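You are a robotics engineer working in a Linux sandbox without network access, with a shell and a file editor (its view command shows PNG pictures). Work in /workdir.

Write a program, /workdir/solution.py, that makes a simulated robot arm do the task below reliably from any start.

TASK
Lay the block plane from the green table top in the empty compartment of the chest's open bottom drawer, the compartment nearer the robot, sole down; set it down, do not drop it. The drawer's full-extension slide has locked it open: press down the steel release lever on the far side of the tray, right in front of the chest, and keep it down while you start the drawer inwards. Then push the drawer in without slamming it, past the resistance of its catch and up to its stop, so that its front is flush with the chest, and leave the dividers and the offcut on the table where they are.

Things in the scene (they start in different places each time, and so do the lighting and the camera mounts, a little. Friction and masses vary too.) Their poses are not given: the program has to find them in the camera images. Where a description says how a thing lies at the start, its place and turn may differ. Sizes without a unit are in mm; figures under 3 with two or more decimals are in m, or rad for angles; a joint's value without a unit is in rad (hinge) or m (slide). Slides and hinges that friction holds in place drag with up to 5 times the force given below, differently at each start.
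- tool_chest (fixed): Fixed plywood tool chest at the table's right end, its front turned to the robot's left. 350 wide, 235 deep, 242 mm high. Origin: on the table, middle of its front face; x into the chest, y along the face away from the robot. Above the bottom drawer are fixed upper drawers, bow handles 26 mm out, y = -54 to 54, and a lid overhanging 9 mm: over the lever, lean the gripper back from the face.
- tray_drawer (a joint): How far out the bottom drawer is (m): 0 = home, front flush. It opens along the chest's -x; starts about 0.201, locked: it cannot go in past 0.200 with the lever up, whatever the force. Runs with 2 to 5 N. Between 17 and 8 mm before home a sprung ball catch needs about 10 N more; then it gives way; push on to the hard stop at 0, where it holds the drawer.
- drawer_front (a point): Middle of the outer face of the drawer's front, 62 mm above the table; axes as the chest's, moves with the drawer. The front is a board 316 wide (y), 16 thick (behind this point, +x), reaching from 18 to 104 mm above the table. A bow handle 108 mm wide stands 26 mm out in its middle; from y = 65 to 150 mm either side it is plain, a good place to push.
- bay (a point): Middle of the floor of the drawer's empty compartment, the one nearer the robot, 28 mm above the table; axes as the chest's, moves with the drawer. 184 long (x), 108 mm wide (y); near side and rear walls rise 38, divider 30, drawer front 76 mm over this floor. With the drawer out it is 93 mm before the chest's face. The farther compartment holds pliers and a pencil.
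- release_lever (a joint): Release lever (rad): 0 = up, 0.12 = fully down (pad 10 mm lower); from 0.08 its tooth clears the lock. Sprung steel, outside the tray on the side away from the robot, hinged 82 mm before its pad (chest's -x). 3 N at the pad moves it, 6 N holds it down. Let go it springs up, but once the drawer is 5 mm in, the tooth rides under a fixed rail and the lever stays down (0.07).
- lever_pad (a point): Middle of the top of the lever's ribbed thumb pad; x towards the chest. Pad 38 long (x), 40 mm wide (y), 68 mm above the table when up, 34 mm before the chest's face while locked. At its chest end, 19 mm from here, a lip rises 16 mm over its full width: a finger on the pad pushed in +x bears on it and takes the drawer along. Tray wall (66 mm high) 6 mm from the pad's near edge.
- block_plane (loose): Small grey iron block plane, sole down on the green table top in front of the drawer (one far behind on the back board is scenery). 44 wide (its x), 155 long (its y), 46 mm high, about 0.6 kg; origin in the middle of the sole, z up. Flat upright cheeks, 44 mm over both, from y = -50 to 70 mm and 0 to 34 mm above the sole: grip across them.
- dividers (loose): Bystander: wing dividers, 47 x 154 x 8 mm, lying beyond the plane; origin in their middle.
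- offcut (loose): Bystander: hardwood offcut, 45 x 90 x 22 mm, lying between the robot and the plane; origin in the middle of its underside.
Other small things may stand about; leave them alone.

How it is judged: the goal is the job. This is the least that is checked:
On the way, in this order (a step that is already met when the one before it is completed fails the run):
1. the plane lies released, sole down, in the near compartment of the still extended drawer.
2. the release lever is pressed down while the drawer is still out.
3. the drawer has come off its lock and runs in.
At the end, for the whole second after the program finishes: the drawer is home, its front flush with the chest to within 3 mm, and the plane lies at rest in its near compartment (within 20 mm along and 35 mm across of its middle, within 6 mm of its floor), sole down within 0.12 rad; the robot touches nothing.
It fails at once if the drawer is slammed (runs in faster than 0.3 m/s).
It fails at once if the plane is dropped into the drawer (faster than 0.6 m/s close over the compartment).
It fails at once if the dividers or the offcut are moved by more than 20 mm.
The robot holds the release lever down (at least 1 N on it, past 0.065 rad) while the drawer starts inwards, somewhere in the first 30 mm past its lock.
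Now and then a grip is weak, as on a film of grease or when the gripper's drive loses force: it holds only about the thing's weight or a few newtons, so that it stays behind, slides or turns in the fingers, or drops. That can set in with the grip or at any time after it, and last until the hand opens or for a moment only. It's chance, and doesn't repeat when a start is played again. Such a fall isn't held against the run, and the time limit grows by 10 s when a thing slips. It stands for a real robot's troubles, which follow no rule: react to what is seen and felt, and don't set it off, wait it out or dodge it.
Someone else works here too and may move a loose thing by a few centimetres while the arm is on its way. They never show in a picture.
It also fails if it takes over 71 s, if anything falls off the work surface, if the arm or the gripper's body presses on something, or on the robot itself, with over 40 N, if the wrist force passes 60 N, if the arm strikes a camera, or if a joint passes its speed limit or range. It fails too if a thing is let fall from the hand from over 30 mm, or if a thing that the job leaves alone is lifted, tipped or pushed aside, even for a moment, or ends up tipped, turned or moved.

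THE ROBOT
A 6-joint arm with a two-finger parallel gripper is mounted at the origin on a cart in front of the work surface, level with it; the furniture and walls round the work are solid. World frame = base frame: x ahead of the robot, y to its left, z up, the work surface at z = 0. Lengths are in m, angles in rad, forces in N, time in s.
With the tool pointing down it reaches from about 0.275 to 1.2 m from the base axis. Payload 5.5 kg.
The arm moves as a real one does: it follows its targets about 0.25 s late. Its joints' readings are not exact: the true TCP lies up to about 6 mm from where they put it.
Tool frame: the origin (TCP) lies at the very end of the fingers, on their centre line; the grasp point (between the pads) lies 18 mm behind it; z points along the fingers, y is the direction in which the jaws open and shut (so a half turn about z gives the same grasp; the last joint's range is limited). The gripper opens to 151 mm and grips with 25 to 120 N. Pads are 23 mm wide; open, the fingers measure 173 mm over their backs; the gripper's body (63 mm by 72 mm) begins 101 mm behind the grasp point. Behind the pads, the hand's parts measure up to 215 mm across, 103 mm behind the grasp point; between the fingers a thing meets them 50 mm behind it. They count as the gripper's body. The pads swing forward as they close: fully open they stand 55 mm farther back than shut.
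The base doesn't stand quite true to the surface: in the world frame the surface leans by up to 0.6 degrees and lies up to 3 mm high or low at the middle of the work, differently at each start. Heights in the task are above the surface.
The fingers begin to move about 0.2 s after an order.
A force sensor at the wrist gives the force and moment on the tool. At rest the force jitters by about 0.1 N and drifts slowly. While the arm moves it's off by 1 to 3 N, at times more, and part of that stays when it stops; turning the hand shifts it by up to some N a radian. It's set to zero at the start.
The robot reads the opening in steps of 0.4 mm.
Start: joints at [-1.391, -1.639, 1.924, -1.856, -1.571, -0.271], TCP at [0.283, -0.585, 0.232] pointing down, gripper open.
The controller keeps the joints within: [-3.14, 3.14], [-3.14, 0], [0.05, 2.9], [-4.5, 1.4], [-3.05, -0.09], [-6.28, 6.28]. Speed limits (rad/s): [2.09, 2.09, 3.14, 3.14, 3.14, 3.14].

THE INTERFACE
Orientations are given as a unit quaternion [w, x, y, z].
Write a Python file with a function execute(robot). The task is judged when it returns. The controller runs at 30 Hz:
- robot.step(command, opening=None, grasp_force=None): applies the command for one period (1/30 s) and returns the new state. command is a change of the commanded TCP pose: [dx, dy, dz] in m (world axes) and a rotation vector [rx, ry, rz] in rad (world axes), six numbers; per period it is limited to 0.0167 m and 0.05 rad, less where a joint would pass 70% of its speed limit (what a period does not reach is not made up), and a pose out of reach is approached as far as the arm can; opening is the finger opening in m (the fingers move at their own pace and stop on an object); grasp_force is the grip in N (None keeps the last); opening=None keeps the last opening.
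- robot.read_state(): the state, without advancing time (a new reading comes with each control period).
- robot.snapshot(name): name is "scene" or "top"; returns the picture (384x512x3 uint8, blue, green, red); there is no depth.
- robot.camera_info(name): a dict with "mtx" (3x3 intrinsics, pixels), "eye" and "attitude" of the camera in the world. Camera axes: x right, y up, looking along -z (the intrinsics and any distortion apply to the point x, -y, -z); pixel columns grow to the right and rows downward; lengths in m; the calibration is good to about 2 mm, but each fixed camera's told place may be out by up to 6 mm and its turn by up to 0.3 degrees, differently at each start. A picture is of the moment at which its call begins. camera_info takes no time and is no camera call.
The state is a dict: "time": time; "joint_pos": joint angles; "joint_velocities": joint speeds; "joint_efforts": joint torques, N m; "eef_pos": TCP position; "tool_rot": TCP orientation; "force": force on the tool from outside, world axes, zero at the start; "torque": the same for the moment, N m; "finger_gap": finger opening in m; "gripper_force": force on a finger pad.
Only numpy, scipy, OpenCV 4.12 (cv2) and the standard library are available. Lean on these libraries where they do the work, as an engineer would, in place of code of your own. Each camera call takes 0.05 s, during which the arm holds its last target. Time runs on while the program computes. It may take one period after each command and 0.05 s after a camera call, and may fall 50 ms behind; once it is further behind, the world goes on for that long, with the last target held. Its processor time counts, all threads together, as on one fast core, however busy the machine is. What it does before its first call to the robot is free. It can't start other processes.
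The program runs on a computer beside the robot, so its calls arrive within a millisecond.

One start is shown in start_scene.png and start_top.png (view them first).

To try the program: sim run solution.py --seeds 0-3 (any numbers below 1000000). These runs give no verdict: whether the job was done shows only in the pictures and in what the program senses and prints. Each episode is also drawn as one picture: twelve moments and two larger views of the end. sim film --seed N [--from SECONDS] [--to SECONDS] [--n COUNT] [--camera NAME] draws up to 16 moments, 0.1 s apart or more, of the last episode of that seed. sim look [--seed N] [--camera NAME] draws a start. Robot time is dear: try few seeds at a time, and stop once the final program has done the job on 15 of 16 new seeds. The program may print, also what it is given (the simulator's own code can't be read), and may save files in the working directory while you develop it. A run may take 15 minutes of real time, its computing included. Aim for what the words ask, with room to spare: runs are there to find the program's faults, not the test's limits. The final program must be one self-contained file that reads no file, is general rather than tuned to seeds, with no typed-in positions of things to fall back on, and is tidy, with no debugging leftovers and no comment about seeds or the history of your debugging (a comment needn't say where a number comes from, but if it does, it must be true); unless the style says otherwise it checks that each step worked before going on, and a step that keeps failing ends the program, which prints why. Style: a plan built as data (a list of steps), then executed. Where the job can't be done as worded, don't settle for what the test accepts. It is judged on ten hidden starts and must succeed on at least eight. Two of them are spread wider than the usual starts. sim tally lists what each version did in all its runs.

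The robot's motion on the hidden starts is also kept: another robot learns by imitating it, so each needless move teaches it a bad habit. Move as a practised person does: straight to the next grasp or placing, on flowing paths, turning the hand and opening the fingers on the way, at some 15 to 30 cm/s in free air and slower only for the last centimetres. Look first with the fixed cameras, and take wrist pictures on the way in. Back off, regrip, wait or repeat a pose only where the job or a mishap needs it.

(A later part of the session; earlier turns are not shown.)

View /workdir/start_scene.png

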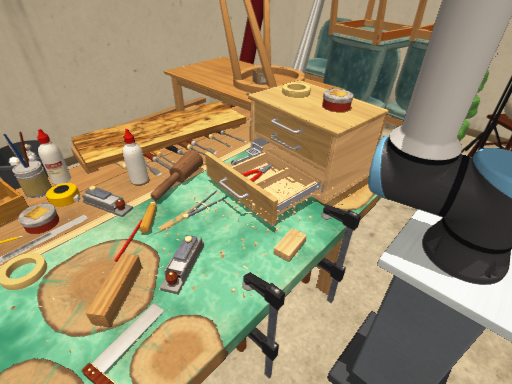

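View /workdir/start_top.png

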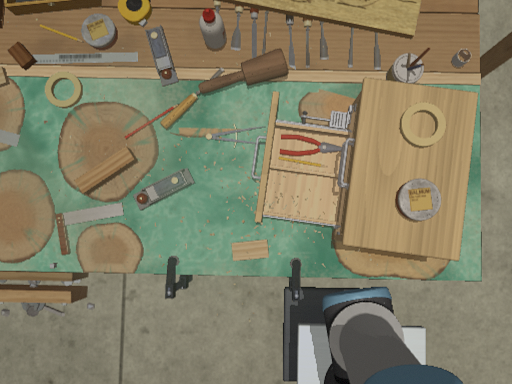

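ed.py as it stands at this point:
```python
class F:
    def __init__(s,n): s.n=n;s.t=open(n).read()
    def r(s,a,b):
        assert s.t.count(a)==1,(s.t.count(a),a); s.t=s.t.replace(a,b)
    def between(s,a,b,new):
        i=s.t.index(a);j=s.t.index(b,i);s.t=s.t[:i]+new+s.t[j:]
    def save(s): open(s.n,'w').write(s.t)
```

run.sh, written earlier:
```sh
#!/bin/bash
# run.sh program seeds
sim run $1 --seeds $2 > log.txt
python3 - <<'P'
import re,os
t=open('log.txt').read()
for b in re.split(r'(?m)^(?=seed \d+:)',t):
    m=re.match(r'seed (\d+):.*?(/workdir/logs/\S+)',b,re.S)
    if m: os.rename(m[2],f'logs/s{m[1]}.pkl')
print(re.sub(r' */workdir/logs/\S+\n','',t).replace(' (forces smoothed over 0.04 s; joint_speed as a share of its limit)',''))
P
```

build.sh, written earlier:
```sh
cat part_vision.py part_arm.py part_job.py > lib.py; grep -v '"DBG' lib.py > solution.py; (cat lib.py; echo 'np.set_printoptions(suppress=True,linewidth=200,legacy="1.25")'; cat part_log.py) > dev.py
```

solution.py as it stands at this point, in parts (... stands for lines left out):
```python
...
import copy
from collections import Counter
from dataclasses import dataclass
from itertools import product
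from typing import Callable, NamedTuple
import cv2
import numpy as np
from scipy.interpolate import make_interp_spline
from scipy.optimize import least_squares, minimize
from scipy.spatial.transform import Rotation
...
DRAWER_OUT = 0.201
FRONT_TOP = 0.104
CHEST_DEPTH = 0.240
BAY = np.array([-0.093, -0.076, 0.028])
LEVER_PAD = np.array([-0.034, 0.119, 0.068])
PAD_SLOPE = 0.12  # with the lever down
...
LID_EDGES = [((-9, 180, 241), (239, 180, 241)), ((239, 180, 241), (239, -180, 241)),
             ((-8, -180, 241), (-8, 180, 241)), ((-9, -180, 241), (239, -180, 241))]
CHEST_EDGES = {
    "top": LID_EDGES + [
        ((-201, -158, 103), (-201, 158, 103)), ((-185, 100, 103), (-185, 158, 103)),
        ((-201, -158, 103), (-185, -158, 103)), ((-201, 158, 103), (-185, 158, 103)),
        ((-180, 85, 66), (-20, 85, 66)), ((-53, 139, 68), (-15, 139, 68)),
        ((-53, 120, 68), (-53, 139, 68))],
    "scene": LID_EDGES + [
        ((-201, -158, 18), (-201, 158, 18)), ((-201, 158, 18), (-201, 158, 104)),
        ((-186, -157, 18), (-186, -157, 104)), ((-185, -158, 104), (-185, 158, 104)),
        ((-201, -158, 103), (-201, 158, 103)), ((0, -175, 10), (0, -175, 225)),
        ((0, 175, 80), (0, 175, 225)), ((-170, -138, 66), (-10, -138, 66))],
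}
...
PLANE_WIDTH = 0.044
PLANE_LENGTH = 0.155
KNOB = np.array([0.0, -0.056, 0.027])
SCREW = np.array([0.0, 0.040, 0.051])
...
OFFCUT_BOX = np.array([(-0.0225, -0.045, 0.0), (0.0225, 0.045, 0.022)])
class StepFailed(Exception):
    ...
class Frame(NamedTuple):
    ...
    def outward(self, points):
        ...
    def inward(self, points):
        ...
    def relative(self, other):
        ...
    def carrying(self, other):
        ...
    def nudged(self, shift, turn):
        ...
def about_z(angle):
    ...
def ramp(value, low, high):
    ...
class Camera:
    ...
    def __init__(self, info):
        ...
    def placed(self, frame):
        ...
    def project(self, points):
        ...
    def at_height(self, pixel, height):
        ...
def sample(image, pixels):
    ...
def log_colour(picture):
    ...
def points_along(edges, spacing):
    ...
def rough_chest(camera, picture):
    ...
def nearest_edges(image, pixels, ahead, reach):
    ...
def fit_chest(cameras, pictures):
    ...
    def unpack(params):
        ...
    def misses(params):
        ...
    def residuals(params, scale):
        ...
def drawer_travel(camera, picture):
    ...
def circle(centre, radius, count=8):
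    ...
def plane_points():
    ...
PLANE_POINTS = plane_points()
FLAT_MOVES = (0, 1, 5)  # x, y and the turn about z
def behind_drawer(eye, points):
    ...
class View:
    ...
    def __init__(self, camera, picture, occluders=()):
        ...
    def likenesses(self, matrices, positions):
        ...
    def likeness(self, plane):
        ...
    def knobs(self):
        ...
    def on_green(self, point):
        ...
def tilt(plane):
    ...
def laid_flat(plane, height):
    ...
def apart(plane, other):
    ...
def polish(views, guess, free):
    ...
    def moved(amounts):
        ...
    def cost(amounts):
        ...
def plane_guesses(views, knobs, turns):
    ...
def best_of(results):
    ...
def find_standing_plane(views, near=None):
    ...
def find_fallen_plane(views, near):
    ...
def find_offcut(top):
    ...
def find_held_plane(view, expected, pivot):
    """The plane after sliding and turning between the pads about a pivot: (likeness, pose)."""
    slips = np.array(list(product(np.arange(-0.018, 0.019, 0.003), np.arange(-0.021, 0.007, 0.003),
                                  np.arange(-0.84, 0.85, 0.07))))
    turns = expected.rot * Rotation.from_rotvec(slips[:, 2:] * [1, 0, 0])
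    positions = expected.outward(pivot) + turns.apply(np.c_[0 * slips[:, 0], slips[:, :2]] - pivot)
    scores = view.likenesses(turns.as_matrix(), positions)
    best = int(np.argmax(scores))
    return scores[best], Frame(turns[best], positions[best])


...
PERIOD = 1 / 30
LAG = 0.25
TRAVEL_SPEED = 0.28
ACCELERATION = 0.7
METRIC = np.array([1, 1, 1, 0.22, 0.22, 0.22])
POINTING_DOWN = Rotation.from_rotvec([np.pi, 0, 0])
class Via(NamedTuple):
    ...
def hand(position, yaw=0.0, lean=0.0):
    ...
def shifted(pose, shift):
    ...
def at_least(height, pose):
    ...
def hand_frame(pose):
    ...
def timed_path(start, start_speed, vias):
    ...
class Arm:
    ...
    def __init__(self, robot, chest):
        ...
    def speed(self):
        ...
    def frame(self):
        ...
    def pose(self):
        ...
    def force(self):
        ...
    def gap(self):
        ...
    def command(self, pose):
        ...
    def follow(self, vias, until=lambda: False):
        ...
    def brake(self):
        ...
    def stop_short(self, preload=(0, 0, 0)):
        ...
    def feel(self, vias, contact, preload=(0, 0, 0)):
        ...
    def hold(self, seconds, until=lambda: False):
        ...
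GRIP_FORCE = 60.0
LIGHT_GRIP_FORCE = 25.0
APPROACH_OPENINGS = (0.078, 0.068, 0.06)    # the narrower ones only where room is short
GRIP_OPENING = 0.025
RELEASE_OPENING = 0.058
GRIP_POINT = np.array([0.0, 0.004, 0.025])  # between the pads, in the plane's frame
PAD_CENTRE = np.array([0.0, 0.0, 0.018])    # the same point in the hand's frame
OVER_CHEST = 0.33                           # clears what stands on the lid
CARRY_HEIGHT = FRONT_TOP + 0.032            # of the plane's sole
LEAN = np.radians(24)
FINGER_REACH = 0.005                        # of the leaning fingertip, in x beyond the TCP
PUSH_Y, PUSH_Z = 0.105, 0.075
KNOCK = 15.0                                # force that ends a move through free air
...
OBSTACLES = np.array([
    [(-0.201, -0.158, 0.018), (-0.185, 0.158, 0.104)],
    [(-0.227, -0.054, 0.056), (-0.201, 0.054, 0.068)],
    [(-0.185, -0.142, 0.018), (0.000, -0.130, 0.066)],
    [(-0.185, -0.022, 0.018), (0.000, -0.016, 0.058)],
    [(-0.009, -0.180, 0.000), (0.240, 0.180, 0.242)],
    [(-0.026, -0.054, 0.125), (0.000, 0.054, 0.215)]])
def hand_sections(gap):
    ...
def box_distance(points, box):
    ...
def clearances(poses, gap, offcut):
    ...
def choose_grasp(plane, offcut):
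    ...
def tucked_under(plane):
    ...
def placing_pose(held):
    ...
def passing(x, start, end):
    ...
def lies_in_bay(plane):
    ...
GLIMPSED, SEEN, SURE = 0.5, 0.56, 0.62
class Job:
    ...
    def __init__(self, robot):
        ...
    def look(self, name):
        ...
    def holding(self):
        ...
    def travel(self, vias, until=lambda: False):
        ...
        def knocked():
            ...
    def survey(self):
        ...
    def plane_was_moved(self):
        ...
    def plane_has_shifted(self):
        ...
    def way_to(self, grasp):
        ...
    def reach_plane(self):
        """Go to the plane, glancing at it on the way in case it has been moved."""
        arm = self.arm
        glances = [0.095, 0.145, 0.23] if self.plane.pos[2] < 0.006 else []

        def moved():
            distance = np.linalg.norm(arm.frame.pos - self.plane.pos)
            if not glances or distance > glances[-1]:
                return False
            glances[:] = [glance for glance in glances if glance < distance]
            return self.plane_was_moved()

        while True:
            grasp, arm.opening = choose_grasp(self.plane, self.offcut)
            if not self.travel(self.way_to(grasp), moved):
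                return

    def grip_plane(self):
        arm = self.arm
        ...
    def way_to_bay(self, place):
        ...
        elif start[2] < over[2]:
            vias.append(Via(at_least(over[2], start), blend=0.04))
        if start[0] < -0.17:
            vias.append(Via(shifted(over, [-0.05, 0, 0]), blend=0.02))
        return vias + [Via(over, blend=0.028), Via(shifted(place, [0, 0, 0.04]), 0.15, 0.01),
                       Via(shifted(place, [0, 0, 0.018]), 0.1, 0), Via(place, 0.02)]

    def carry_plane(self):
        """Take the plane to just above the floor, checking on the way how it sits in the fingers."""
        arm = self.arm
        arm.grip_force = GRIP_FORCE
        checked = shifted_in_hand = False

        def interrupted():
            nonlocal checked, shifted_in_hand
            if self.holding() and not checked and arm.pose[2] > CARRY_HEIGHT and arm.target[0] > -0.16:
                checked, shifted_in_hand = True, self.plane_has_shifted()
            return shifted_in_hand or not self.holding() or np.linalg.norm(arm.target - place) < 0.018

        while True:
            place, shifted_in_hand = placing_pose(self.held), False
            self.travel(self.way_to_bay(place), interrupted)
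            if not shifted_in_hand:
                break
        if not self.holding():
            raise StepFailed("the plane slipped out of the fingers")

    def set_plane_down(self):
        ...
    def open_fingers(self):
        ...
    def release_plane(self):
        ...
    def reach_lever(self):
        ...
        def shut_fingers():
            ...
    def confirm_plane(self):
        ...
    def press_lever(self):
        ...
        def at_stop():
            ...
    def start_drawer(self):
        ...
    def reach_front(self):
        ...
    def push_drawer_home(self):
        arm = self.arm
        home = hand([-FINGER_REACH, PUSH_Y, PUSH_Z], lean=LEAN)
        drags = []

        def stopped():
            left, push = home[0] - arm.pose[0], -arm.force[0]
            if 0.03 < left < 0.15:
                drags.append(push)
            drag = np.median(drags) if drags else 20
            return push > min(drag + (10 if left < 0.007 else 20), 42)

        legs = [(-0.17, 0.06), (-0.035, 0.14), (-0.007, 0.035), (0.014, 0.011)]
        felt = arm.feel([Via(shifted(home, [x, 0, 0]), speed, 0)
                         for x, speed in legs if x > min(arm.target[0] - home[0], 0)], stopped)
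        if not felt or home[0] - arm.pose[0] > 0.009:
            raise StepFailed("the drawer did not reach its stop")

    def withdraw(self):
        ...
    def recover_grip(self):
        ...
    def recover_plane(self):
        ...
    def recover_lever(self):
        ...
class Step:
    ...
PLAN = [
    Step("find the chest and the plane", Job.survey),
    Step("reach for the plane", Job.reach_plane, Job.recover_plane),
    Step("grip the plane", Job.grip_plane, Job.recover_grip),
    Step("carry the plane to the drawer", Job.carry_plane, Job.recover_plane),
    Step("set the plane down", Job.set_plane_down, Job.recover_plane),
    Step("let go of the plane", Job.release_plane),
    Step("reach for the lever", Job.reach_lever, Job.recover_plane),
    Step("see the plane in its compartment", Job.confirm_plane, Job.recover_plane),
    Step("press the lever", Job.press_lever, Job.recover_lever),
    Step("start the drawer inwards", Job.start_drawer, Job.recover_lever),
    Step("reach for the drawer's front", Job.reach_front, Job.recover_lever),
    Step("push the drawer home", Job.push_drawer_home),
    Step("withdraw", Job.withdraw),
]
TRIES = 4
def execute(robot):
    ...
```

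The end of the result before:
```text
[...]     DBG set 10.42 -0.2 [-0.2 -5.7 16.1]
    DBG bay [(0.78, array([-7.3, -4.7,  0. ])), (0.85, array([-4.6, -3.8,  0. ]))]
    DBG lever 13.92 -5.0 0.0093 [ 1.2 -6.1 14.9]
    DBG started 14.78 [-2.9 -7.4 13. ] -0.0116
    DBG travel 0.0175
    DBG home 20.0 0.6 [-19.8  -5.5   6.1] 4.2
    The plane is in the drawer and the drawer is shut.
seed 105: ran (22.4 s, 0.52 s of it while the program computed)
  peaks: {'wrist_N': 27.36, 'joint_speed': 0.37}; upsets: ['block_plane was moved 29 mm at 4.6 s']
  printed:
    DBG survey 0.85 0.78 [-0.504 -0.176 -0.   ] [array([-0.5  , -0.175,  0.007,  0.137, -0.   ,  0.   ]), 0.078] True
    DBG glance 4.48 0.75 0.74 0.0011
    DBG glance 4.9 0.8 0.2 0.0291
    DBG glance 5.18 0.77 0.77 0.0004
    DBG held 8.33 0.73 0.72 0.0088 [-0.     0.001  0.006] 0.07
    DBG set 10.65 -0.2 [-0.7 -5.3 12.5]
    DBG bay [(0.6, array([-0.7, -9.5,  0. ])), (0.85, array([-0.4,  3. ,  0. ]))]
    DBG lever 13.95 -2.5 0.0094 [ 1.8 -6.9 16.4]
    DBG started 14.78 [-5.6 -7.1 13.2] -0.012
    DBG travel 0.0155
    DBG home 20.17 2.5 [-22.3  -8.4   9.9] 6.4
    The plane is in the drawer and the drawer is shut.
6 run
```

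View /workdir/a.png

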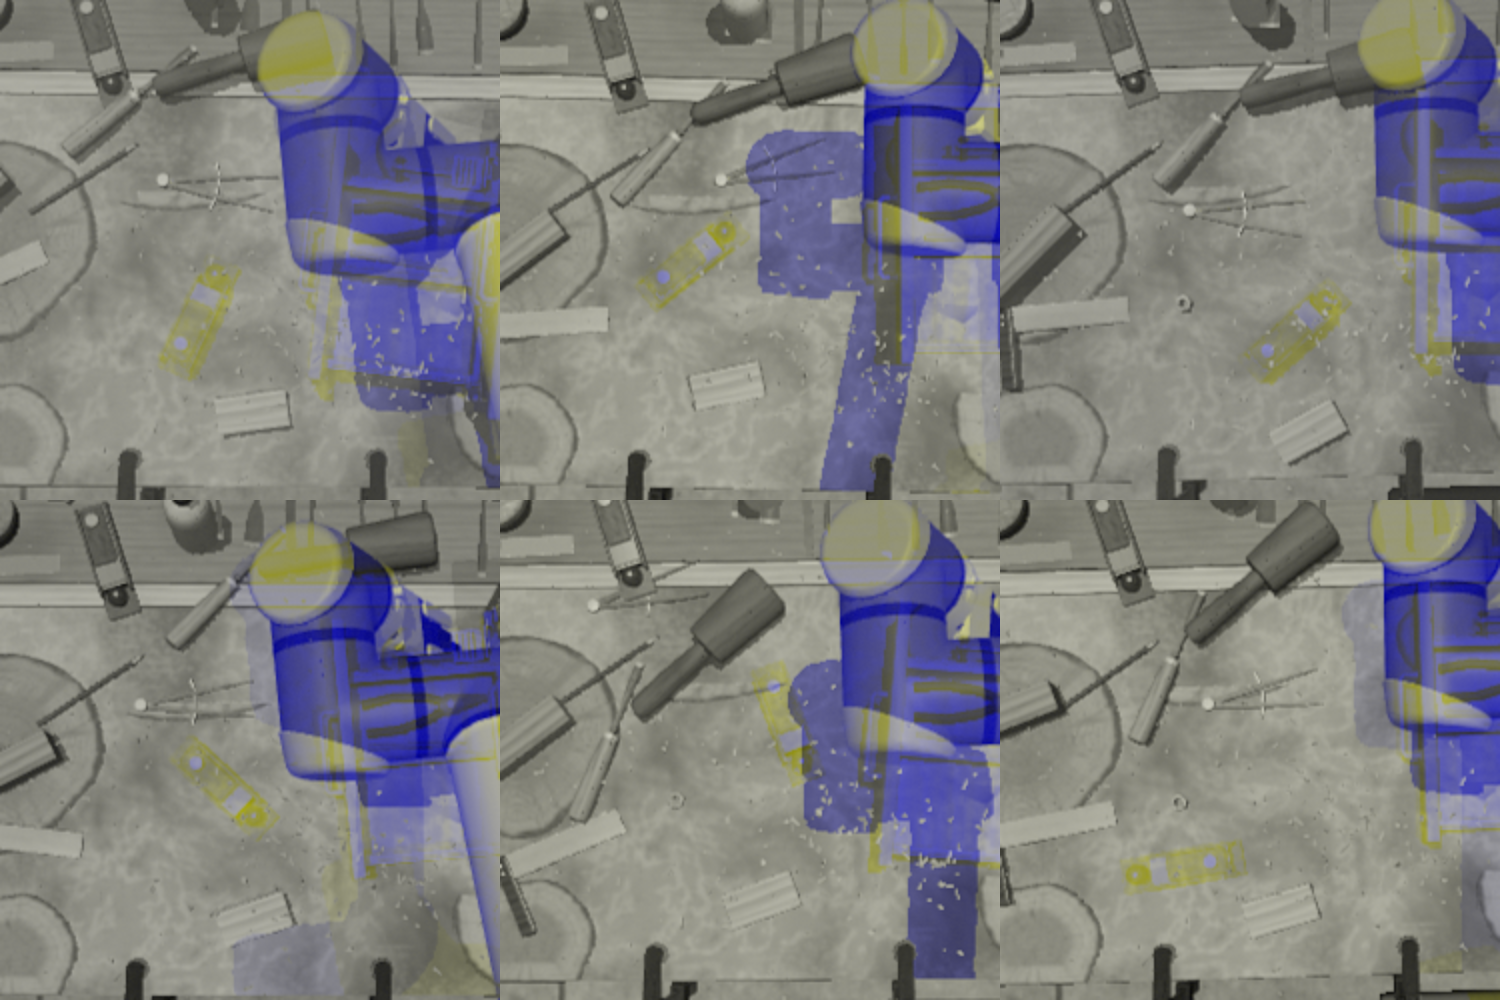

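```bash
cd /workdir; python3 - <<'E'
from ed import F
j=F('part_job.py')
j.r('(10 if left < 0.007 else 20)','(12 if left < 0.01 else 18)');j.r('(-0.007, 0.035), (0.014, 0.011)','(-0.01, 0.04), (0.014, 0.012)');j.r('arm.pose[0] > 0.009:','arm.pose[0] > 0.011:')
j.between('    def carry_plane','        while True:\n            place','''    def carry_plane(self):
        """Take the plane to just above the floor; if the grip slackens, look how it sits."""
        arm = self.arm
        arm.grip_force = GRIP_FORCE
        firm_gap, looked_at = arm.gap, -np.inf
        slackened = shifted_in_hand = False

        def interrupted():
            nonlocal slackened, shifted_in_hand, looked_at, firm_gap
            slackened |= arm.state["gripper_force"] < 0.7 * GRIP_FORCE or abs(arm.gap - firm_gap) > 0.001
            if slackened and self.holding() and arm.pose[2] > FRONT_TOP and arm.state["time"] > looked_at + 0.5:
                slackened, looked_at, firm_gap = False, arm.state["time"], arm.gap
                shifted_in_hand = self.plane_has_shifted()
            return shifted_in_hand or not self.holding() or np.linalg.norm(arm.target - place) < 0.018

''')
j.save()
v=F('part_vision.py')
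v.r('scores = view.likenesses(turns.as_matrix(), positions)\n','scores = view.likenesses(turns.as_matrix(), positions) - 0.1 * abs(slips[:, 2])\n');v.save()
E
echo '{"17":{"when":"p[2]>0.10","dur":0.085,"gap":0.0432},"3":{"when":"p[2]>0.09","dur":0.085,"gap":0.0432}}' > inj.json; sh build.sh; ./run.sh dev.py 3,17,19 | grep -v -e drawn -e glance; awk 'length>115' solution.py; grep -n -i -e dbg -e seed -e todo solution.py; sed -n '/^# -* the steps/,$p' solution.py
```

```text
seed 3: ran (22.55 s, 0.55 s of it while the program computed)
  peaks: {'wrist_N': 30.61, 'joint_speed': 0.39}; upsets: ['block_plane was moved 25 mm at 4.3 s']
  printed:
    DBG survey 0.9 0.79 [-0.286  0.065 -0.   ] [array([-0.288,  0.073,  0.007, -1.302, -0.   ,  0.   ]), 0.078] True
    INJECT {'when': 'p[2]>0.09', 'dur': 0.085, 'gap': 0.0432, 't': 7.2333} [-0.304  0.05   0.096 -1.263 -0.001 -0.   ]
    DBG held 7.47 0.71 0.65 0.0067 [-0.    -0.003 -0.006] -0.0
    DBG held 7.98 0.81 0.79 0.0042 [ 0.    -0.003 -0.003] -0.0
    DBG set 10.87 -0.6 [-0.1 -5.5 13.3]
    DBG bay [(0.7, array([-3.2, -7.3,  0. ])), (0.86, array([ 0.2, -1. ,  0. ]))]
    DBG lever 14.43 -5.6 0.0099 [ 4.8 -6.3 16.9]
    DBG started 15.27 [-6.1 -7.7 13.4] -0.012
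    DBG travel 0.015
    DBG home 20.32 -1.7 [-25.3 -10.6   9.8] 7.5
    The plane is in the drawer and the drawer is shut.
seed 17: ran (21.47 s, 0.5 s of it while the program computed)
  peaks: {'wrist_N': 56.42, 'joint_speed': 0.36}
  printed:
    DBG survey 0.84 0.8 [-0.436 -0.092 -0.   ] [array([-0.44 , -0.092,  0.007,  0.167, -0.   ,  0.   ]), 0.078] True
    INJECT {'when': 'p[2]>0.10', 'dur': 0.085, 'gap': 0.0432, 't': 7.1833} [-0.379 -0.091  0.104  0.137 -0.    -0.001]
    DBG held 7.42 0.64 0.6 0.0108 [-0.    -0.009  0.006] -0.0
    DBG held 7.93 0.7 0.63 0.0222 [-0.     0.003 -0.018] 0.07
    DBG set 9.08 20.6 [ -1.8 -13.6  53. ]
    DBG level 9.15 20.6 [ -2.  -12.8  57.3]
    DBG bay [(0.78, array([1., 2., 0.])), (0.82, array([1.8, 2.2, 0. ]))]
    DBG lever 12.58 -4.4 0.0094 [ 4.9 -6.7 17.1]
    DBG started 13.85 [-9.9 -5.5 15.4] -0.0024
    DBG travel 0.0125
    DBG home 19.23 1.6 [-28.3 -12.4  12.5] 11.4
    The plane is in the drawer and the drawer is shut.
seed 19: ran (21.83 s, 0.6 s of it while the program computed)
  peaks: {'wrist_N': 25.34, 'joint_speed': 0.45}
  printed:
    DBG survey 0.91 0.8 [-0.273 -0.119 -0.   ] [array([-0.28 , -0.104,  0.007, -1.105, -0.   ,  0.   ]), 0.078] True
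    DBG set 10.05 0.4 [-0.  -3.3  8.7]
    DBG bay [(0.78, array([-4.,  0.,  0.])), (0.84, array([-3.4,  0.5,  0. ]))]
    DBG lever 13.35 -2.7 0.0097 [ 0.6 -6.7 16.3]
    DBG started 14.22 [-2.9 -7.5 13.2] -0.0116
    DBG travel 0.0175
    DBG home 19.6 2.7 [-22.1  -5.    7.7] 3.6
    The plane is in the drawer and the drawer is shut.
3 run

# ---------------------------------------------------------------- the steps

# Likeness needed to confirm the plane where it is expected, to find it on the table,
# and to believe that it has slipped or fallen into some other pose.
GLIMPSED, SEEN, SURE = 0.5, 0.56, 0.62


class Job:
    """What is known of the scene, and the actions that the plan is made of."""

    def __init__(self, robot):
        self.robot = robot
        self.arm = self.cameras = None
        self.plane = None  # in the chest's frame
        self.offcut = None
        self.held = None   # in the hand's frame
        self.stowed = False
        self.pad = hand(LEVER_PAD + [0.003, 0.003, 0], lean=LEAN)

    def look(self, name):
        occluders = [self.arm.frame.outward(half[i:i + 2].reshape(-1, 3))
                     for half in hand_sections(self.arm.gap) for i in range(len(half) - 1)]
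        return View(self.cameras[name], self.robot.snapshot(name), occluders)

    def holding(self):
        arm = self.arm
        return (arm.opening == GRIP_OPENING and arm.state["gripper_force"] > 0.2
                and -0.007 < arm.gap - PLANE_WIDTH < 0.004)

    def travel(self, vias, until=lambda: False):
        """Follow a path through free air; returns True if `until` cut it short."""
        arm = self.arm
        limit = KNOCK + np.linalg.norm(arm.force)

        def knocked():
            return np.linalg.norm(arm.force) > limit

        stopped = arm.follow(vias, lambda: knocked() or until())
        if knocked():
            arm.stop_short()
            raise StepFailed("the hand met something on its way")
        return stopped

    def survey(self):
        pictures = {name: self.robot.snapshot(name) for name in CHEST_EDGES}
        told = {name: Camera(self.robot.camera_info(name)) for name in pictures}
        chest, self.cameras, matched = fit_chest(told, pictures)
        if matched < 0.55:
            raise StepFailed("the chest is not seen")
        views = [View(self.cameras[name], pictures[name]) for name in ("top", "scene")]
        likeness, self.plane = find_standing_plane(views)
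        self.offcut = find_offcut(views[0])
        if likeness < SEEN:
            raise StepFailed("the plane is not seen on the green top")
        self.arm = Arm(self.robot, chest)

    def plane_was_moved(self):
        view = self.look("scene")
        likeness, plane = find_standing_plane([view], self.plane.pos)
        if likeness < max(SEEN, view.likeness(self.plane) + 0.2) or apart(plane, self.plane) < 0.009:
            return False
        self.plane = plane
        return True

    def plane_has_shifted(self):
        view, expected = self.look("scene"), self.arm.frame.carrying(self.held)
        likeness, plane = find_held_plane(view, expected, self.held.inward(PAD_CENTRE))
        unshifted = polish([view], expected, (1,))[0]
        if likeness < max(SURE, unshifted + 0.12) or apart(plane, expected) < 0.013:
            return False
        self.held = self.arm.frame.relative(plane)
        return True

    def way_to(self, grasp):
        start = self.arm.target
        axis = hand_frame(grasp).rot.apply([0, 0, 1])
        above = shifted(grasp, 0.12 * axis)
        if start[0] > CHEST_DEPTH / 2:
            vias = [Via(at_least(OVER_CHEST, passing(x, start, above))) for x in (CHEST_DEPTH + 0.07, 0)]
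        elif start[2] < above[2]:
            above = shifted(grasp, max(0.06, start[2] - grasp[2] - 0.03) * axis)
            vias = [Via(at_least(above[2], start))] if start[2] < above[2] else []
        else:
            vias = []
        tight = clearances(grasp[None], self.arm.opening, self.offcut)[0] < 0.005 or self.plane.pos[2] > 0.006
        return vias + [Via(above, blend=max(0, above[2] - grasp[2] - 0.055)),
                       Via(shifted(grasp, 0.04 * axis), 0.2, 0), Via(grasp, 0.02 if tight else 0.08)]

    def reach_plane(self):
        """Go to the plane, glancing at it on the way in case it has been moved."""
        arm = self.arm
        glances = [0.095, 0.145, 0.23] if self.plane.pos[2] < 0.006 else []

        def moved():
            distance = np.linalg.norm(arm.frame.pos - self.plane.pos)
            if not glances or distance > glances[-1]:
                return False
            glances[:] = [glance for glance in glances if glance < distance]
            return self.plane_was_moved()

        while True:
            grasp, arm.opening = choose_grasp(self.plane, self.offcut)
            if not self.travel(self.way_to(grasp), moved):
                return

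    def grip_plane(self):
        arm = self.arm
        arm.hold(0.1)
        arm.opening, arm.grip_force = GRIP_OPENING, GRIP_FORCE
        arm.hold(0.7, lambda: arm.state["gripper_force"] > 0.85 * GRIP_FORCE and self.holding())
        if not self.holding():
            raise StepFailed("the fingers did not close on the plane's cheeks")
        if arm.state["gripper_force"] < 0.5 * GRIP_FORCE:
            raise StepFailed("the grip is weak")
        self.held = hand_frame(arm.target).relative(self.plane)

    def way_to_bay(self, place):
        """Up, over the drawer's front, past the upper handles and down into the compartment."""
        start = self.arm.target
        over = shifted(place, [0.003, -0.013, CARRY_HEIGHT - BAY[2]])
        vias, tucked = [], tucked_under(hand_frame(start).carrying(self.held))
        if tucked and start[2] < 0.05:
            start = shifted(start, [-tucked, 0, 0.008])
            vias.append(Via(start, 0.08, 0.006))
        if start[0] < -0.33 and start[2] < 0.05:
            vias += [Via(shifted(start, [0, 0, 0.06]), blend=0.035),
                     Via(at_least(over[2], passing(-0.32, start, over)), blend=0.04)]
        elif start[2] < over[2]:
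            vias.append(Via(at_least(over[2], start), blend=0.04))
        if start[0] < -0.17:
            vias.append(Via(shifted(over, [-0.05, 0, 0]), blend=0.02))
        return vias + [Via(over, blend=0.028), Via(shifted(place, [0, 0, 0.04]), 0.15, 0.01),
                       Via(shifted(place, [0, 0, 0.018]), 0.1, 0), Via(place, 0.02)]

    def carry_plane(self):
        """Take the plane to just above the floor; if the grip slackens, look how it sits."""
        arm = self.arm
        arm.grip_force = GRIP_FORCE
        firm_gap, looked_at = arm.gap, -np.inf
        slackened = shifted_in_hand = False

        def interrupted():
            nonlocal slackened, shifted_in_hand, looked_at, firm_gap
            slackened |= arm.state["gripper_force"] < 0.7 * GRIP_FORCE or abs(arm.gap - firm_gap) > 0.001
            if slackened and self.holding() and arm.pose[2] > FRONT_TOP and arm.state["time"] > looked_at + 0.5:
                slackened, looked_at, firm_gap = False, arm.state["time"], arm.gap
                shifted_in_hand = self.plane_has_shifted()
            return shifted_in_hand or not self.holding() or np.linalg.norm(arm.target - place) < 0.018

        while True:
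            place, shifted_in_hand = placing_pose(self.held), False
            self.travel(self.way_to_bay(place), interrupted)
            if not shifted_in_hand:
                break
        if not self.holding():
            raise StepFailed("the plane slipped out of the fingers")

    def set_plane_down(self):
        """Lower until the floor bears the plane; one that hangs askew is pressed level."""
        arm = self.arm
        place = placing_pose(self.held)
        lowest = shifted(place, [0, 0, BAY[2] - 0.005 - place[2]])
        vias = [Via(shifted(place, [0, 0, 0.004]), 0.02, 0), Via(lowest, 0.01)]
        landed = arm.feel(vias, lambda: arm.force[2] > 1.5 or not self.holding())
        if arm.pose[2] > place[2] + 0.004 or tilt(arm.frame.carrying(self.held)) > 0.04:
            arm.grip_force = LIGHT_GRIP_FORCE
            landed = arm.feel([Via(lowest, 0.015)], lambda: arm.force[2] > 14 or not self.holding())
        if not self.holding():
            raise StepFailed("the plane slipped out of the fingers")
        if not landed and arm.force[2] < -3:
            raise StepFailed("the compartment's floor does not bear the plane")

    def open_fingers(self):
        self.arm.opening = RELEASE_OPENING
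        if not self.arm.hold(1.0, lambda: self.arm.gap > PLANE_WIDTH + 0.004):
            raise StepFailed("the fingers did not open")

    def release_plane(self):
        self.plane = self.arm.frame.carrying(self.held)
        self.open_fingers()

    def reach_lever(self):
        """Hop to the lever, shutting the fingers; from there the plane can be seen again."""
        arm = self.arm

        def shut_fingers():
            if arm.frame.pos[2] > BAY[2] + 0.055:
                arm.opening, arm.grip_force = 0.0, GRIP_FORCE

        leave = at_least(0.135, arm.target)
        leave[0] = min(leave[0], BAY[0])
        self.travel([Via(leave, blend=0.045), Via(shifted(self.pad, [-0.02, 0, 0.065]), blend=0.04),
                     Via(shifted(self.pad, [0, 0, 0.016]))], shut_fingers)

    def confirm_plane(self):
        if self.stowed:
            return
        views = [self.look("scene"), self.look("top")]
        expected = laid_flat(self.plane, BAY[2])
        likeness, plane = best_of(polish([view], expected, FLAT_MOVES) for view in views)
        if likeness < GLIMPSED or not lies_in_bay(plane):
            raise StepFailed("it does not lie where it was set down")

    def press_lever(self):
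        """Down through the lever's springy stroke to its stop."""
        arm, pad = self.arm, self.pad
        unloaded, touched_at = [arm.force[2]], arm.pose[2]

        def at_stop():
            nonlocal touched_at
            if arm.pose[2] > pad[2] + 0.01:
                unloaded.append(arm.force[2])
            load = arm.force[2] - np.median(unloaded)
            if load < 1.5:
                touched_at = arm.pose[2]
            return load > 10

        vias = [Via(shifted(pad, [0, 0, 0.003]), 0.04, 0), Via(shifted(pad, [0, 0, -0.018]), 0.011)]
        stopped = arm.feel(vias, at_stop, preload=(0, 0, -0.0006))
        too_short = touched_at - arm.pose[2] < 0.005 and arm.pose[2] > pad[2] - 0.003
        if not stopped or too_short or arm.pose[2] > pad[2] + 0.005:
            raise StepFailed("the lever was not felt going down to its stop")

    def start_drawer(self):
        """Push inwards, following the pad's slope if the finger slides along it to the lip."""
        arm = self.arm
        start = arm.target
        while arm.target[0] < -0.003:
            advance, _, rise = (arm.target - start)[:3]
            if advance + min(rise, 0) / PAD_SLOPE > 0.018:
                break
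            sink = np.interp(arm.force[2], [7, 13, 20, 27], [0.004, 0, 0, -0.002])
            arm.command(shifted(arm.target, np.array([0.022, 0, -sink]) * PERIOD))
            if arm.force[0] < -30:
                arm.stop_short()
                raise StepFailed("the drawer does not give way")

    def reach_front(self):
        arm = self.arm
        before = hand([-DRAWER_OUT - 0.03, PUSH_Y, PUSH_Z], lean=LEAN)
        height = FRONT_TOP + 0.03
        self.travel([Via(shifted(arm.target, [0, 0, 0.008]), blend=0.008),
                     Via(at_least(height, shifted(arm.target, [-0.03, 0, 0])), blend=0.04),
                     Via(at_least(height, shifted(before, [-0.012, 0, 0])), blend=0.035),
                     Via(before, blend=0.02), Via(shifted(before, [0.03, 0, 0]), 0.06)],
                    lambda: arm.target[0] < -DRAWER_OUT and arm.target[2] < PUSH_Z + 0.002)
        travel = drawer_travel(self.cameras["scene"], self.robot.snapshot("scene"))
        if travel < 0.004:
            arm.brake()
            raise StepFailed("the drawer has not come off its lock")

    def push_drawer_home(self):
        arm = self.arm
        home = hand([-FINGER_REACH, PUSH_Y, PUSH_Z], lean=LEAN)
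        drags = []

        def stopped():
            left, push = home[0] - arm.pose[0], -arm.force[0]
            if 0.03 < left < 0.15:
                drags.append(push)
            drag = np.median(drags) if drags else 20
            return push > min(drag + (12 if left < 0.01 else 18), 42)

        legs = [(-0.17, 0.06), (-0.035, 0.14), (-0.01, 0.04), (0.014, 0.012)]
        felt = arm.feel([Via(shifted(home, [x, 0, 0]), speed, 0)
                         for x, speed in legs if x > min(arm.target[0] - home[0], 0)], stopped)
        if not felt or home[0] - arm.pose[0] > 0.011:
            raise StepFailed("the drawer did not reach its stop")

    def withdraw(self):
        self.arm.follow([Via(shifted(self.arm.target, [-0.05, 0, 0.02]))])
        self.arm.hold(LAG)

    # Recoveries: each returns the action at which the plan goes on.

    def recover_grip(self):
        """A plane that is between the fingers is gripped afresh on the spot."""
        if not self.holding():
            return self.recover_plane()
        self.open_fingers()
        return Job.grip_plane

    def recover_plane(self):
        """Find out where the plane is now: in the fingers, left behind, or fallen somewhere."""
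        arm = self.arm
        lost_at = arm.frame.pos
        if arm.velocity[2] < -0.01:
            arm.stop_short()
        else:
            arm.brake()
        if arm.opening < RELEASE_OPENING and not arm.hold(0.15, self.holding):
            self.open_fingers()
        up = at_least(CARRY_HEIGHT + 0.03, arm.target)
        up[0] = min(up[0], BAY[0] + 0.02)
        if self.holding() or (lost_at[2] < 0.08 and lost_at[0] < -DRAWER_OUT):
            self.travel([Via(up)])
            arm.hold(LAG)
            if self.holding():
                self.plane_has_shifted()
                return Job.carry_plane
            likeness, plane = find_standing_plane([self.look("scene")], lost_at * [1, 1, 0])
            if likeness > SURE:
                self.plane = plane
                return Job.reach_plane
        self.travel([Via(up), Via(hand([-0.06, BAY[1], OVER_CHEST])), Via(hand([0.02, BAY[1], OVER_CHEST]))])
        arm.hold(LAG)
        views = [self.look("top"), self.look("scene")]
        likeness, self.plane = find_fallen_plane(views, lost_at)
        self.offcut = find_offcut(views[0]) or self.offcut
        if likeness < SURE:
            raise StepFailed("the plane is nowhere to be seen")
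        if tilt(self.plane) > 1.0:
            raise StepFailed("the plane has fallen on its side, where its cheeks cannot be gripped")
        self.stowed = lies_in_bay(self.plane)
        return Job.reach_lever if self.stowed else Job.reach_plane

    def recover_lever(self):
        """Go back above the pad, a little farther from the tray's wall and from the lip."""
        arm = self.arm
        height = FRONT_TOP + 0.03 if arm.target[0] < BAY[0] else LEVER_PAD[2] + 0.03
        self.pad = shifted(self.pad, [-0.002, 0.004, 0])
        self.travel([Via(at_least(height, shifted(arm.target, [-0.005, 0, 0])), blend=0.02),
                     Via(at_least(height, self.pad), blend=0.02), Via(shifted(self.pad, [0, 0, 0.016]))])
        if drawer_travel(self.cameras["scene"], self.robot.snapshot("scene")) > 0.007:
            return Job.reach_front
        return Job.press_lever


# ---------------------------------------------------------------- the plan

@dataclass(frozen=True)
class Step:
    name: str
    action: Callable
    recovery: Callable = None  # without one, the step is simply tried again


PLAN = [
    Step("find the chest and the plane", Job.survey),
    Step("reach for the plane", Job.reach_plane, Job.recover_plane),
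    Step("grip the plane", Job.grip_plane, Job.recover_grip),
    Step("carry the plane to the drawer", Job.carry_plane, Job.recover_plane),
    Step("set the plane down", Job.set_plane_down, Job.recover_plane),
    Step("let go of the plane", Job.release_plane),
    Step("reach for the lever", Job.reach_lever, Job.recover_plane),
    Step("see the plane in its compartment", Job.confirm_plane, Job.recover_plane),
    Step("press the lever", Job.press_lever, Job.recover_lever),
    Step("start the drawer inwards", Job.start_drawer, Job.recover_lever),
    Step("reach for the drawer's front", Job.reach_front, Job.recover_lever),
    Step("push the drawer home", Job.push_drawer_home),
    Step("withdraw", Job.withdraw),
]
TRIES = 4


def execute(robot):
    job, failures, index = Job(robot), Counter(), 0
    actions = [step.action for step in PLAN]
    while index < len(PLAN):
        step = PLAN[index]
        try:
            step.action(job)
            index += 1
        except StepFailed as failure:
            print(f"Could not {step.name}: {failure}.")
            failures[step] += 1
            try:
                if failures[step] == TRIES:
                    raise StepFailed(f"that step failed {TRIES} times")
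                if step.recovery:
                    index = actions.index(step.recovery(job))
            except StepFailed as reason:
                print(f"Giving up: {reason}.")
                return
    print("The plane is in the drawer and the drawer is shut.")
```

```bash
cd /workdir; python3 - <<'E'
from ed import F
j=F('part_job.py')
j.r('unshifted + 0.12','unshifted + 0.08')
j.between('    def carry_plane','        if not self.holding():\n            raise StepFailed("the plane slipped','''    def carry_plane(self):
        """Take the plane to just above the floor.

        If the grip slackens, look how the plane sits and leave more of the descent to feel.
        """
        arm = self.arm
        arm.grip_force = GRIP_FORCE
        firm_gap, next_look = arm.gap, 0.0
        in_doubt = replan = False

        def interrupted():
            nonlocal in_doubt, replan, next_look, firm_gap
            if arm.state["gripper_force"] < 0.7 * GRIP_FORCE or abs(arm.gap - firm_gap) > 0.001:
                in_doubt = self.slackened = True
            if not self.holding():
                return True
            if in_doubt and arm.pose[2] > FRONT_TOP and arm.state["time"] > next_look:
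                in_doubt, next_look, firm_gap = False, arm.state["time"] + 0.5, arm.gap
                replan = self.plane_has_shifted()
            return replan or np.linalg.norm(arm.target - place) < (0.055 if self.slackened else 0.018)

        while True:
            place, replan = placing_pose(self.held), False
            self.travel(self.way_to_bay(place), interrupted)
            if not replan:
                break
''')
j.r('        self.stowed = False\n','        self.slackened = False  # the present grip has been felt to weaken\n        self.stowed = False     # a search has found the plane lying in its compartment\n')
j.r('        self.held = hand_frame(arm.target).relative(self.plane)','        self.held, self.slackened = hand_frame(arm.target).relative(self.plane), False')
j.r('''    def way_to(self, grasp):
''','''    def way_to(self, grasp):
        """Over the chest if need be, then down along the fingers onto the grasp."""
''')
j.r('''    def reach_front(self):
''','''    def reach_front(self):
        """Arc back over the drawer's front, and see on the way that it has moved in."""
''')
j.r('''    def push_drawer_home(self):
''','''    def push_drawer_home(self):
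        """Push through the catch until the force rises well above the slide's own drag."""
''')
j.save()
E
sh build.sh; ./run.sh dev.py 17 | grep -v -e drawn -e glance; python3 -m pyflakes solution.py 2>&1 | head
```

```text
seed 17: ran (22.3 s, 0.5 s of it while the program computed)
  peaks: {'wrist_N': 35.09, 'joint_speed': 0.36}
  printed:
    DBG survey 0.84 0.8 [-0.436 -0.092 -0.   ] [array([-0.44 , -0.092,  0.007,  0.167, -0.   ,  0.   ]), 0.078] True
    INJECT {'when': 'p[2]>0.10', 'dur': 0.085, 'gap': 0.0432, 't': 7.1833} [-0.379 -0.091  0.104  0.137 -0.    -0.001]
    DBG held 7.42 0.64 0.6 0.0108 [-0.    -0.009  0.006] -0.0
    DBG held 7.93 0.7 0.63 0.0222 [ 0.     0.003 -0.018] 0.07
    DBG set 9.92 21.2 [-1.4 -6.5 26.8]
    DBG level 9.98 21.1 [-1.2 -7.8 32.4]
    DBG bay [(0.78, array([0.3, 0.2, 0. ])), (0.82, array([1.7, 0.1, 0. ]))]
    DBG lever 13.42 -4.4 0.0094 [ 5.2 -6.6 16.6]
    DBG started 14.68 [-10.1  -5.5  16.6] -0.0024
    DBG travel 0.0125
    DBG home 20.07 1.6 [-28.1 -12.6  12.5] 11.3
    The plane is in the drawer and the drawer is shut.
1 run
```

```bash
cd /workdir; md5sum solution.py; sim run solution.py --seeds 2000-2015 | sed 's/ (forces smoothed[^)]*)//' | tee final.txt | grep -v drawn; python3 - <<'E'
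import re,cv2,numpy as np
A=[]
for s,f in re.findall(r'seed (\d+) drawn, picture: (\S+)',open('final.txt').read()):
    im=cv2.imread(f)[675:];t=np.hstack([cv2.resize(im[60:360,130:590],(307,200)),im[70:270,800:1080]]);cv2.putText(t,s,(3,14),0,.5,(0,255,255),2);A.append(t)
cv2.imwrite('a.png',np.vstack([np.hstack(A[i:i+4]) for i in range(0,len(A),4)]))
E
sim tally | tail -2
```

View /workdir/a.png

```text
f374558053a29a23ce597a3229db4cb8  solution.py
seed 2000: ran (21.27 s, 0.43 s of it while the program computed)
  peaks: {'wrist_N': 27.69, 'joint_speed': 0.33}; upsets: ['block_plane was moved 18 mm at 4.1 s']
  printed:
    The plane is in the drawer and the drawer is shut.
seed 2001: ran (22.08 s, 0.42 s of it while the program computed)
  peaks: {'wrist_N': 32.64, 'joint_speed': 0.44}
  printed:
    The plane is in the drawer and the drawer is shut.
seed 2002: ran (21.51 s, 0.44 s of it while the program computed)
  peaks: {'wrist_N': 28.64, 'joint_speed': 0.32}
  printed:
    The plane is in the drawer and the drawer is shut.
seed 2003: ran (21.86 s, 0.42 s of it while the program computed)
  peaks: {'wrist_N': 34.65, 'joint_speed': 0.35}
  printed:
    The plane is in the drawer and the drawer is shut.
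seed 2004: ran (20.92 s, 0.45 s of it while the program computed)
  peaks: {'wrist_N': 26.03, 'joint_speed': 0.36}; upsets: ['block_plane was moved 35 mm at 3.9 s']
  printed:
    The plane is in the drawer and the drawer is shut.
seed 2005: ran (22.25 s, 0.38 s of it while the program computed)
  peaks: {'wrist_N': 23.55, 'joint_speed': 0.39}; upsets: ['block_plane was moved 27 mm at 4.5 s']
  printed:
    The plane is in the drawer and the drawer is shut.
seed 2006: ran (21.7 s, 0.4 s of it while the program computed)
  peaks: {'wrist_N': 32.19, 'joint_speed': 0.38}; upsets: ['block_plane was moved 24 mm at 4.2 s']
  printed:
    The plane is in the drawer and the drawer is shut.
seed 2007: ran (22.09 s, 0.46 s of it while the program computed)
  peaks: {'wrist_N': 28.59, 'joint_speed': 0.34}; upsets: ['block_plane was moved 34 mm at 4.2 s']
  printed:
    The plane is in the drawer and the drawer is shut.
seed 2008: ran (21.17 s, 0.44 s of it while the program computed)
  peaks: {'wrist_N': 26.19, 'joint_speed': 0.39}
  printed:
    The plane is in the drawer and the drawer is shut.
seed 2009: ran (22.62 s, 0.49 s of it while the program computed)
  peaks: {'wrist_N': 31.74, 'joint_speed': 0.42}; upsets: ['block_plane was moved 31 mm at 4.5 s']
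  printed:
    The plane is in the drawer and the drawer is shut.
seed 2010: ran (21.27 s, 0.44 s of it while the program computed)
  peaks: {'wrist_N': 30.89, 'joint_speed': 0.31}
  printed:
    The plane is in the drawer and the drawer is shut.
seed 2011: ran (21.87 s, 0.47 s of it while the program computed)
  peaks: {'wrist_N': 37.42, 'joint_speed': 0.3}; upsets: ['block_plane was moved 30 mm at 4.3 s']
  printed:
    The plane is in the drawer and the drawer is shut.
seed 2012: ran (22.47 s, 0.4 s of it while the program computed)
  peaks: {'wrist_N': 30.34, 'joint_speed': 0.36}
  printed:
    The plane is in the drawer and the drawer is shut.
seed 2013: ran (21.12 s, 0.42 s of it while the program computed)
  peaks: {'wrist_N': 31.23, 'joint_speed': 0.37}; upsets: ['block_plane was moved 24 mm at 4.0 s']
  printed:
    The plane is in the drawer and the drawer is shut.
seed 2014: ran (22.18 s, 0.65 s of it while the program computed)
  peaks: {'wrist_N': 31.66, 'joint_speed': 0.35}; upsets: ['block_plane was moved 28 mm at 4.5 s']
  printed:
    The plane is in the drawer and the drawer is shut.
seed 2015: ran (23.13 s, 0.45 s of it while the program computed)
  peaks: {'wrist_N': 33.68, 'joint_speed': 0.43}; upsets: ['block_plane was moved 31 mm at 4.6 s']
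  printed:
    The plane is in the drawer and the drawer is shut.
16 run
version 11, dev.py: 1 runs, on seeds 17; peak wrist force 35 N, highest fall 3 mm, largest shift of a thing to be left alone 201 mm
version 12, solution.py as it stands: 16 runs, on seeds 2000-2015; peak wrist force 37 N, highest fall 0 mm, largest shift of a thing to be left alone 202 mm
```

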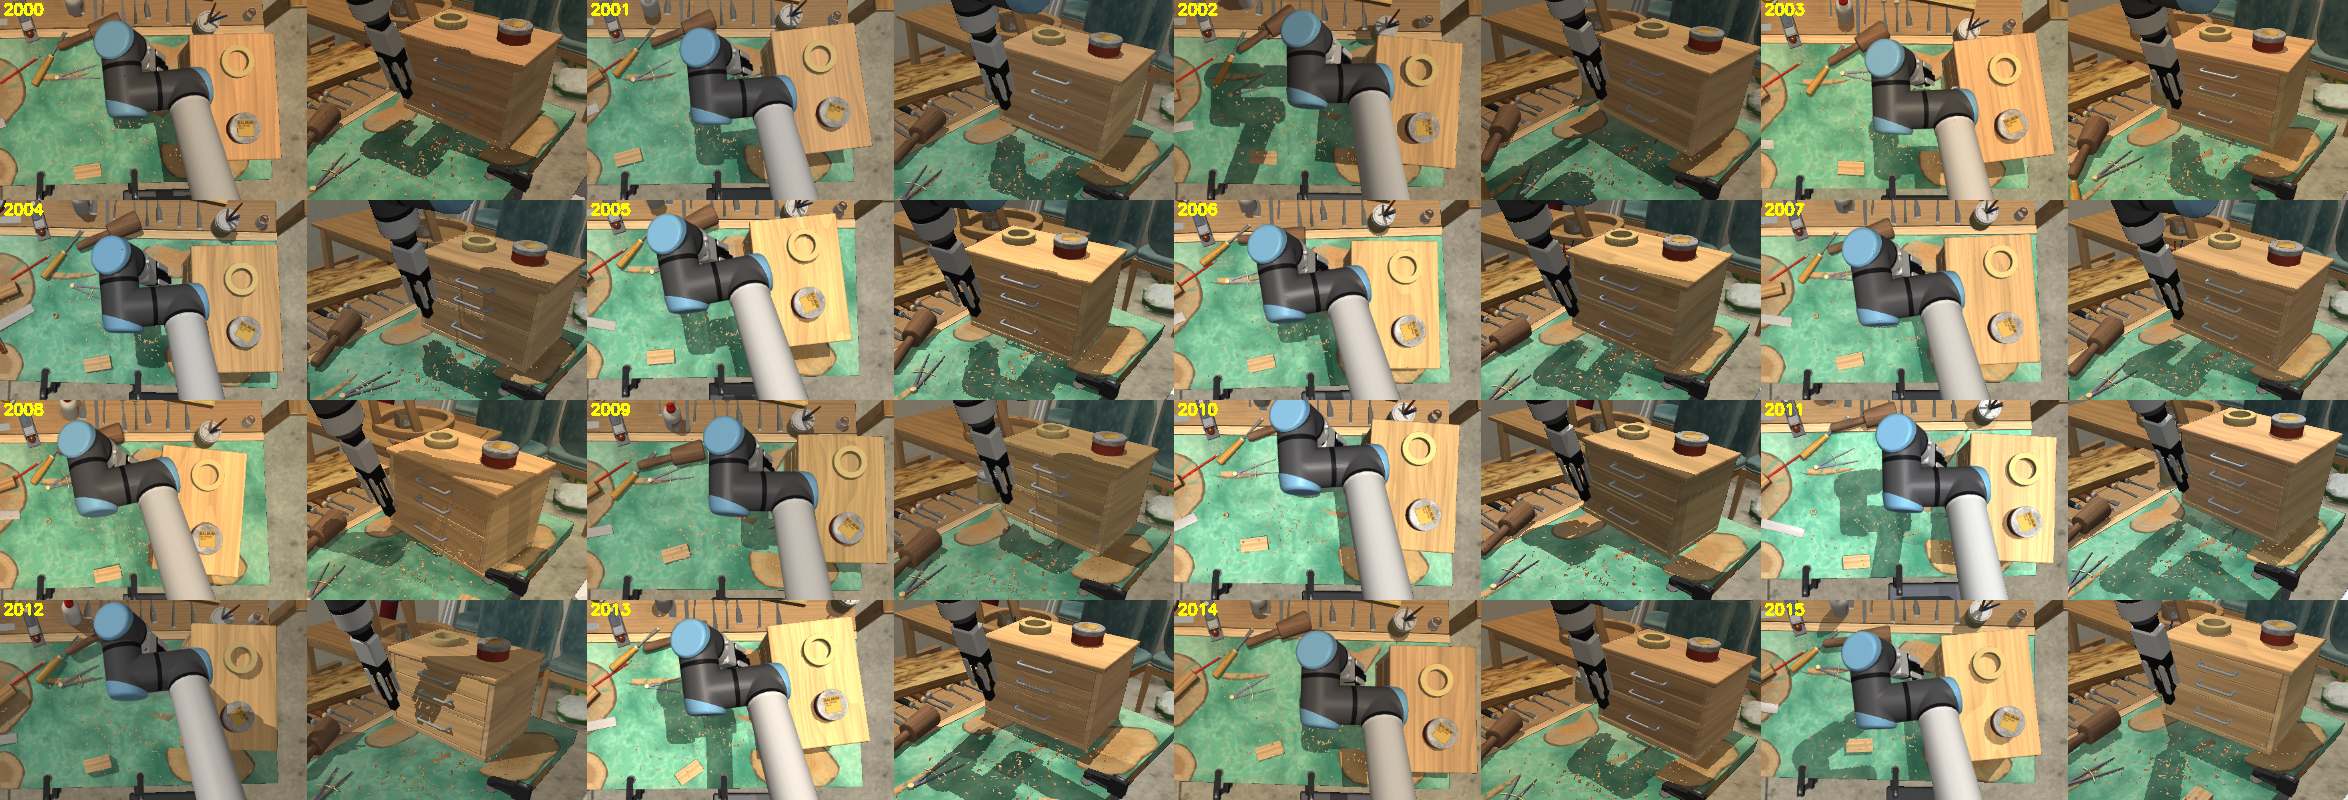

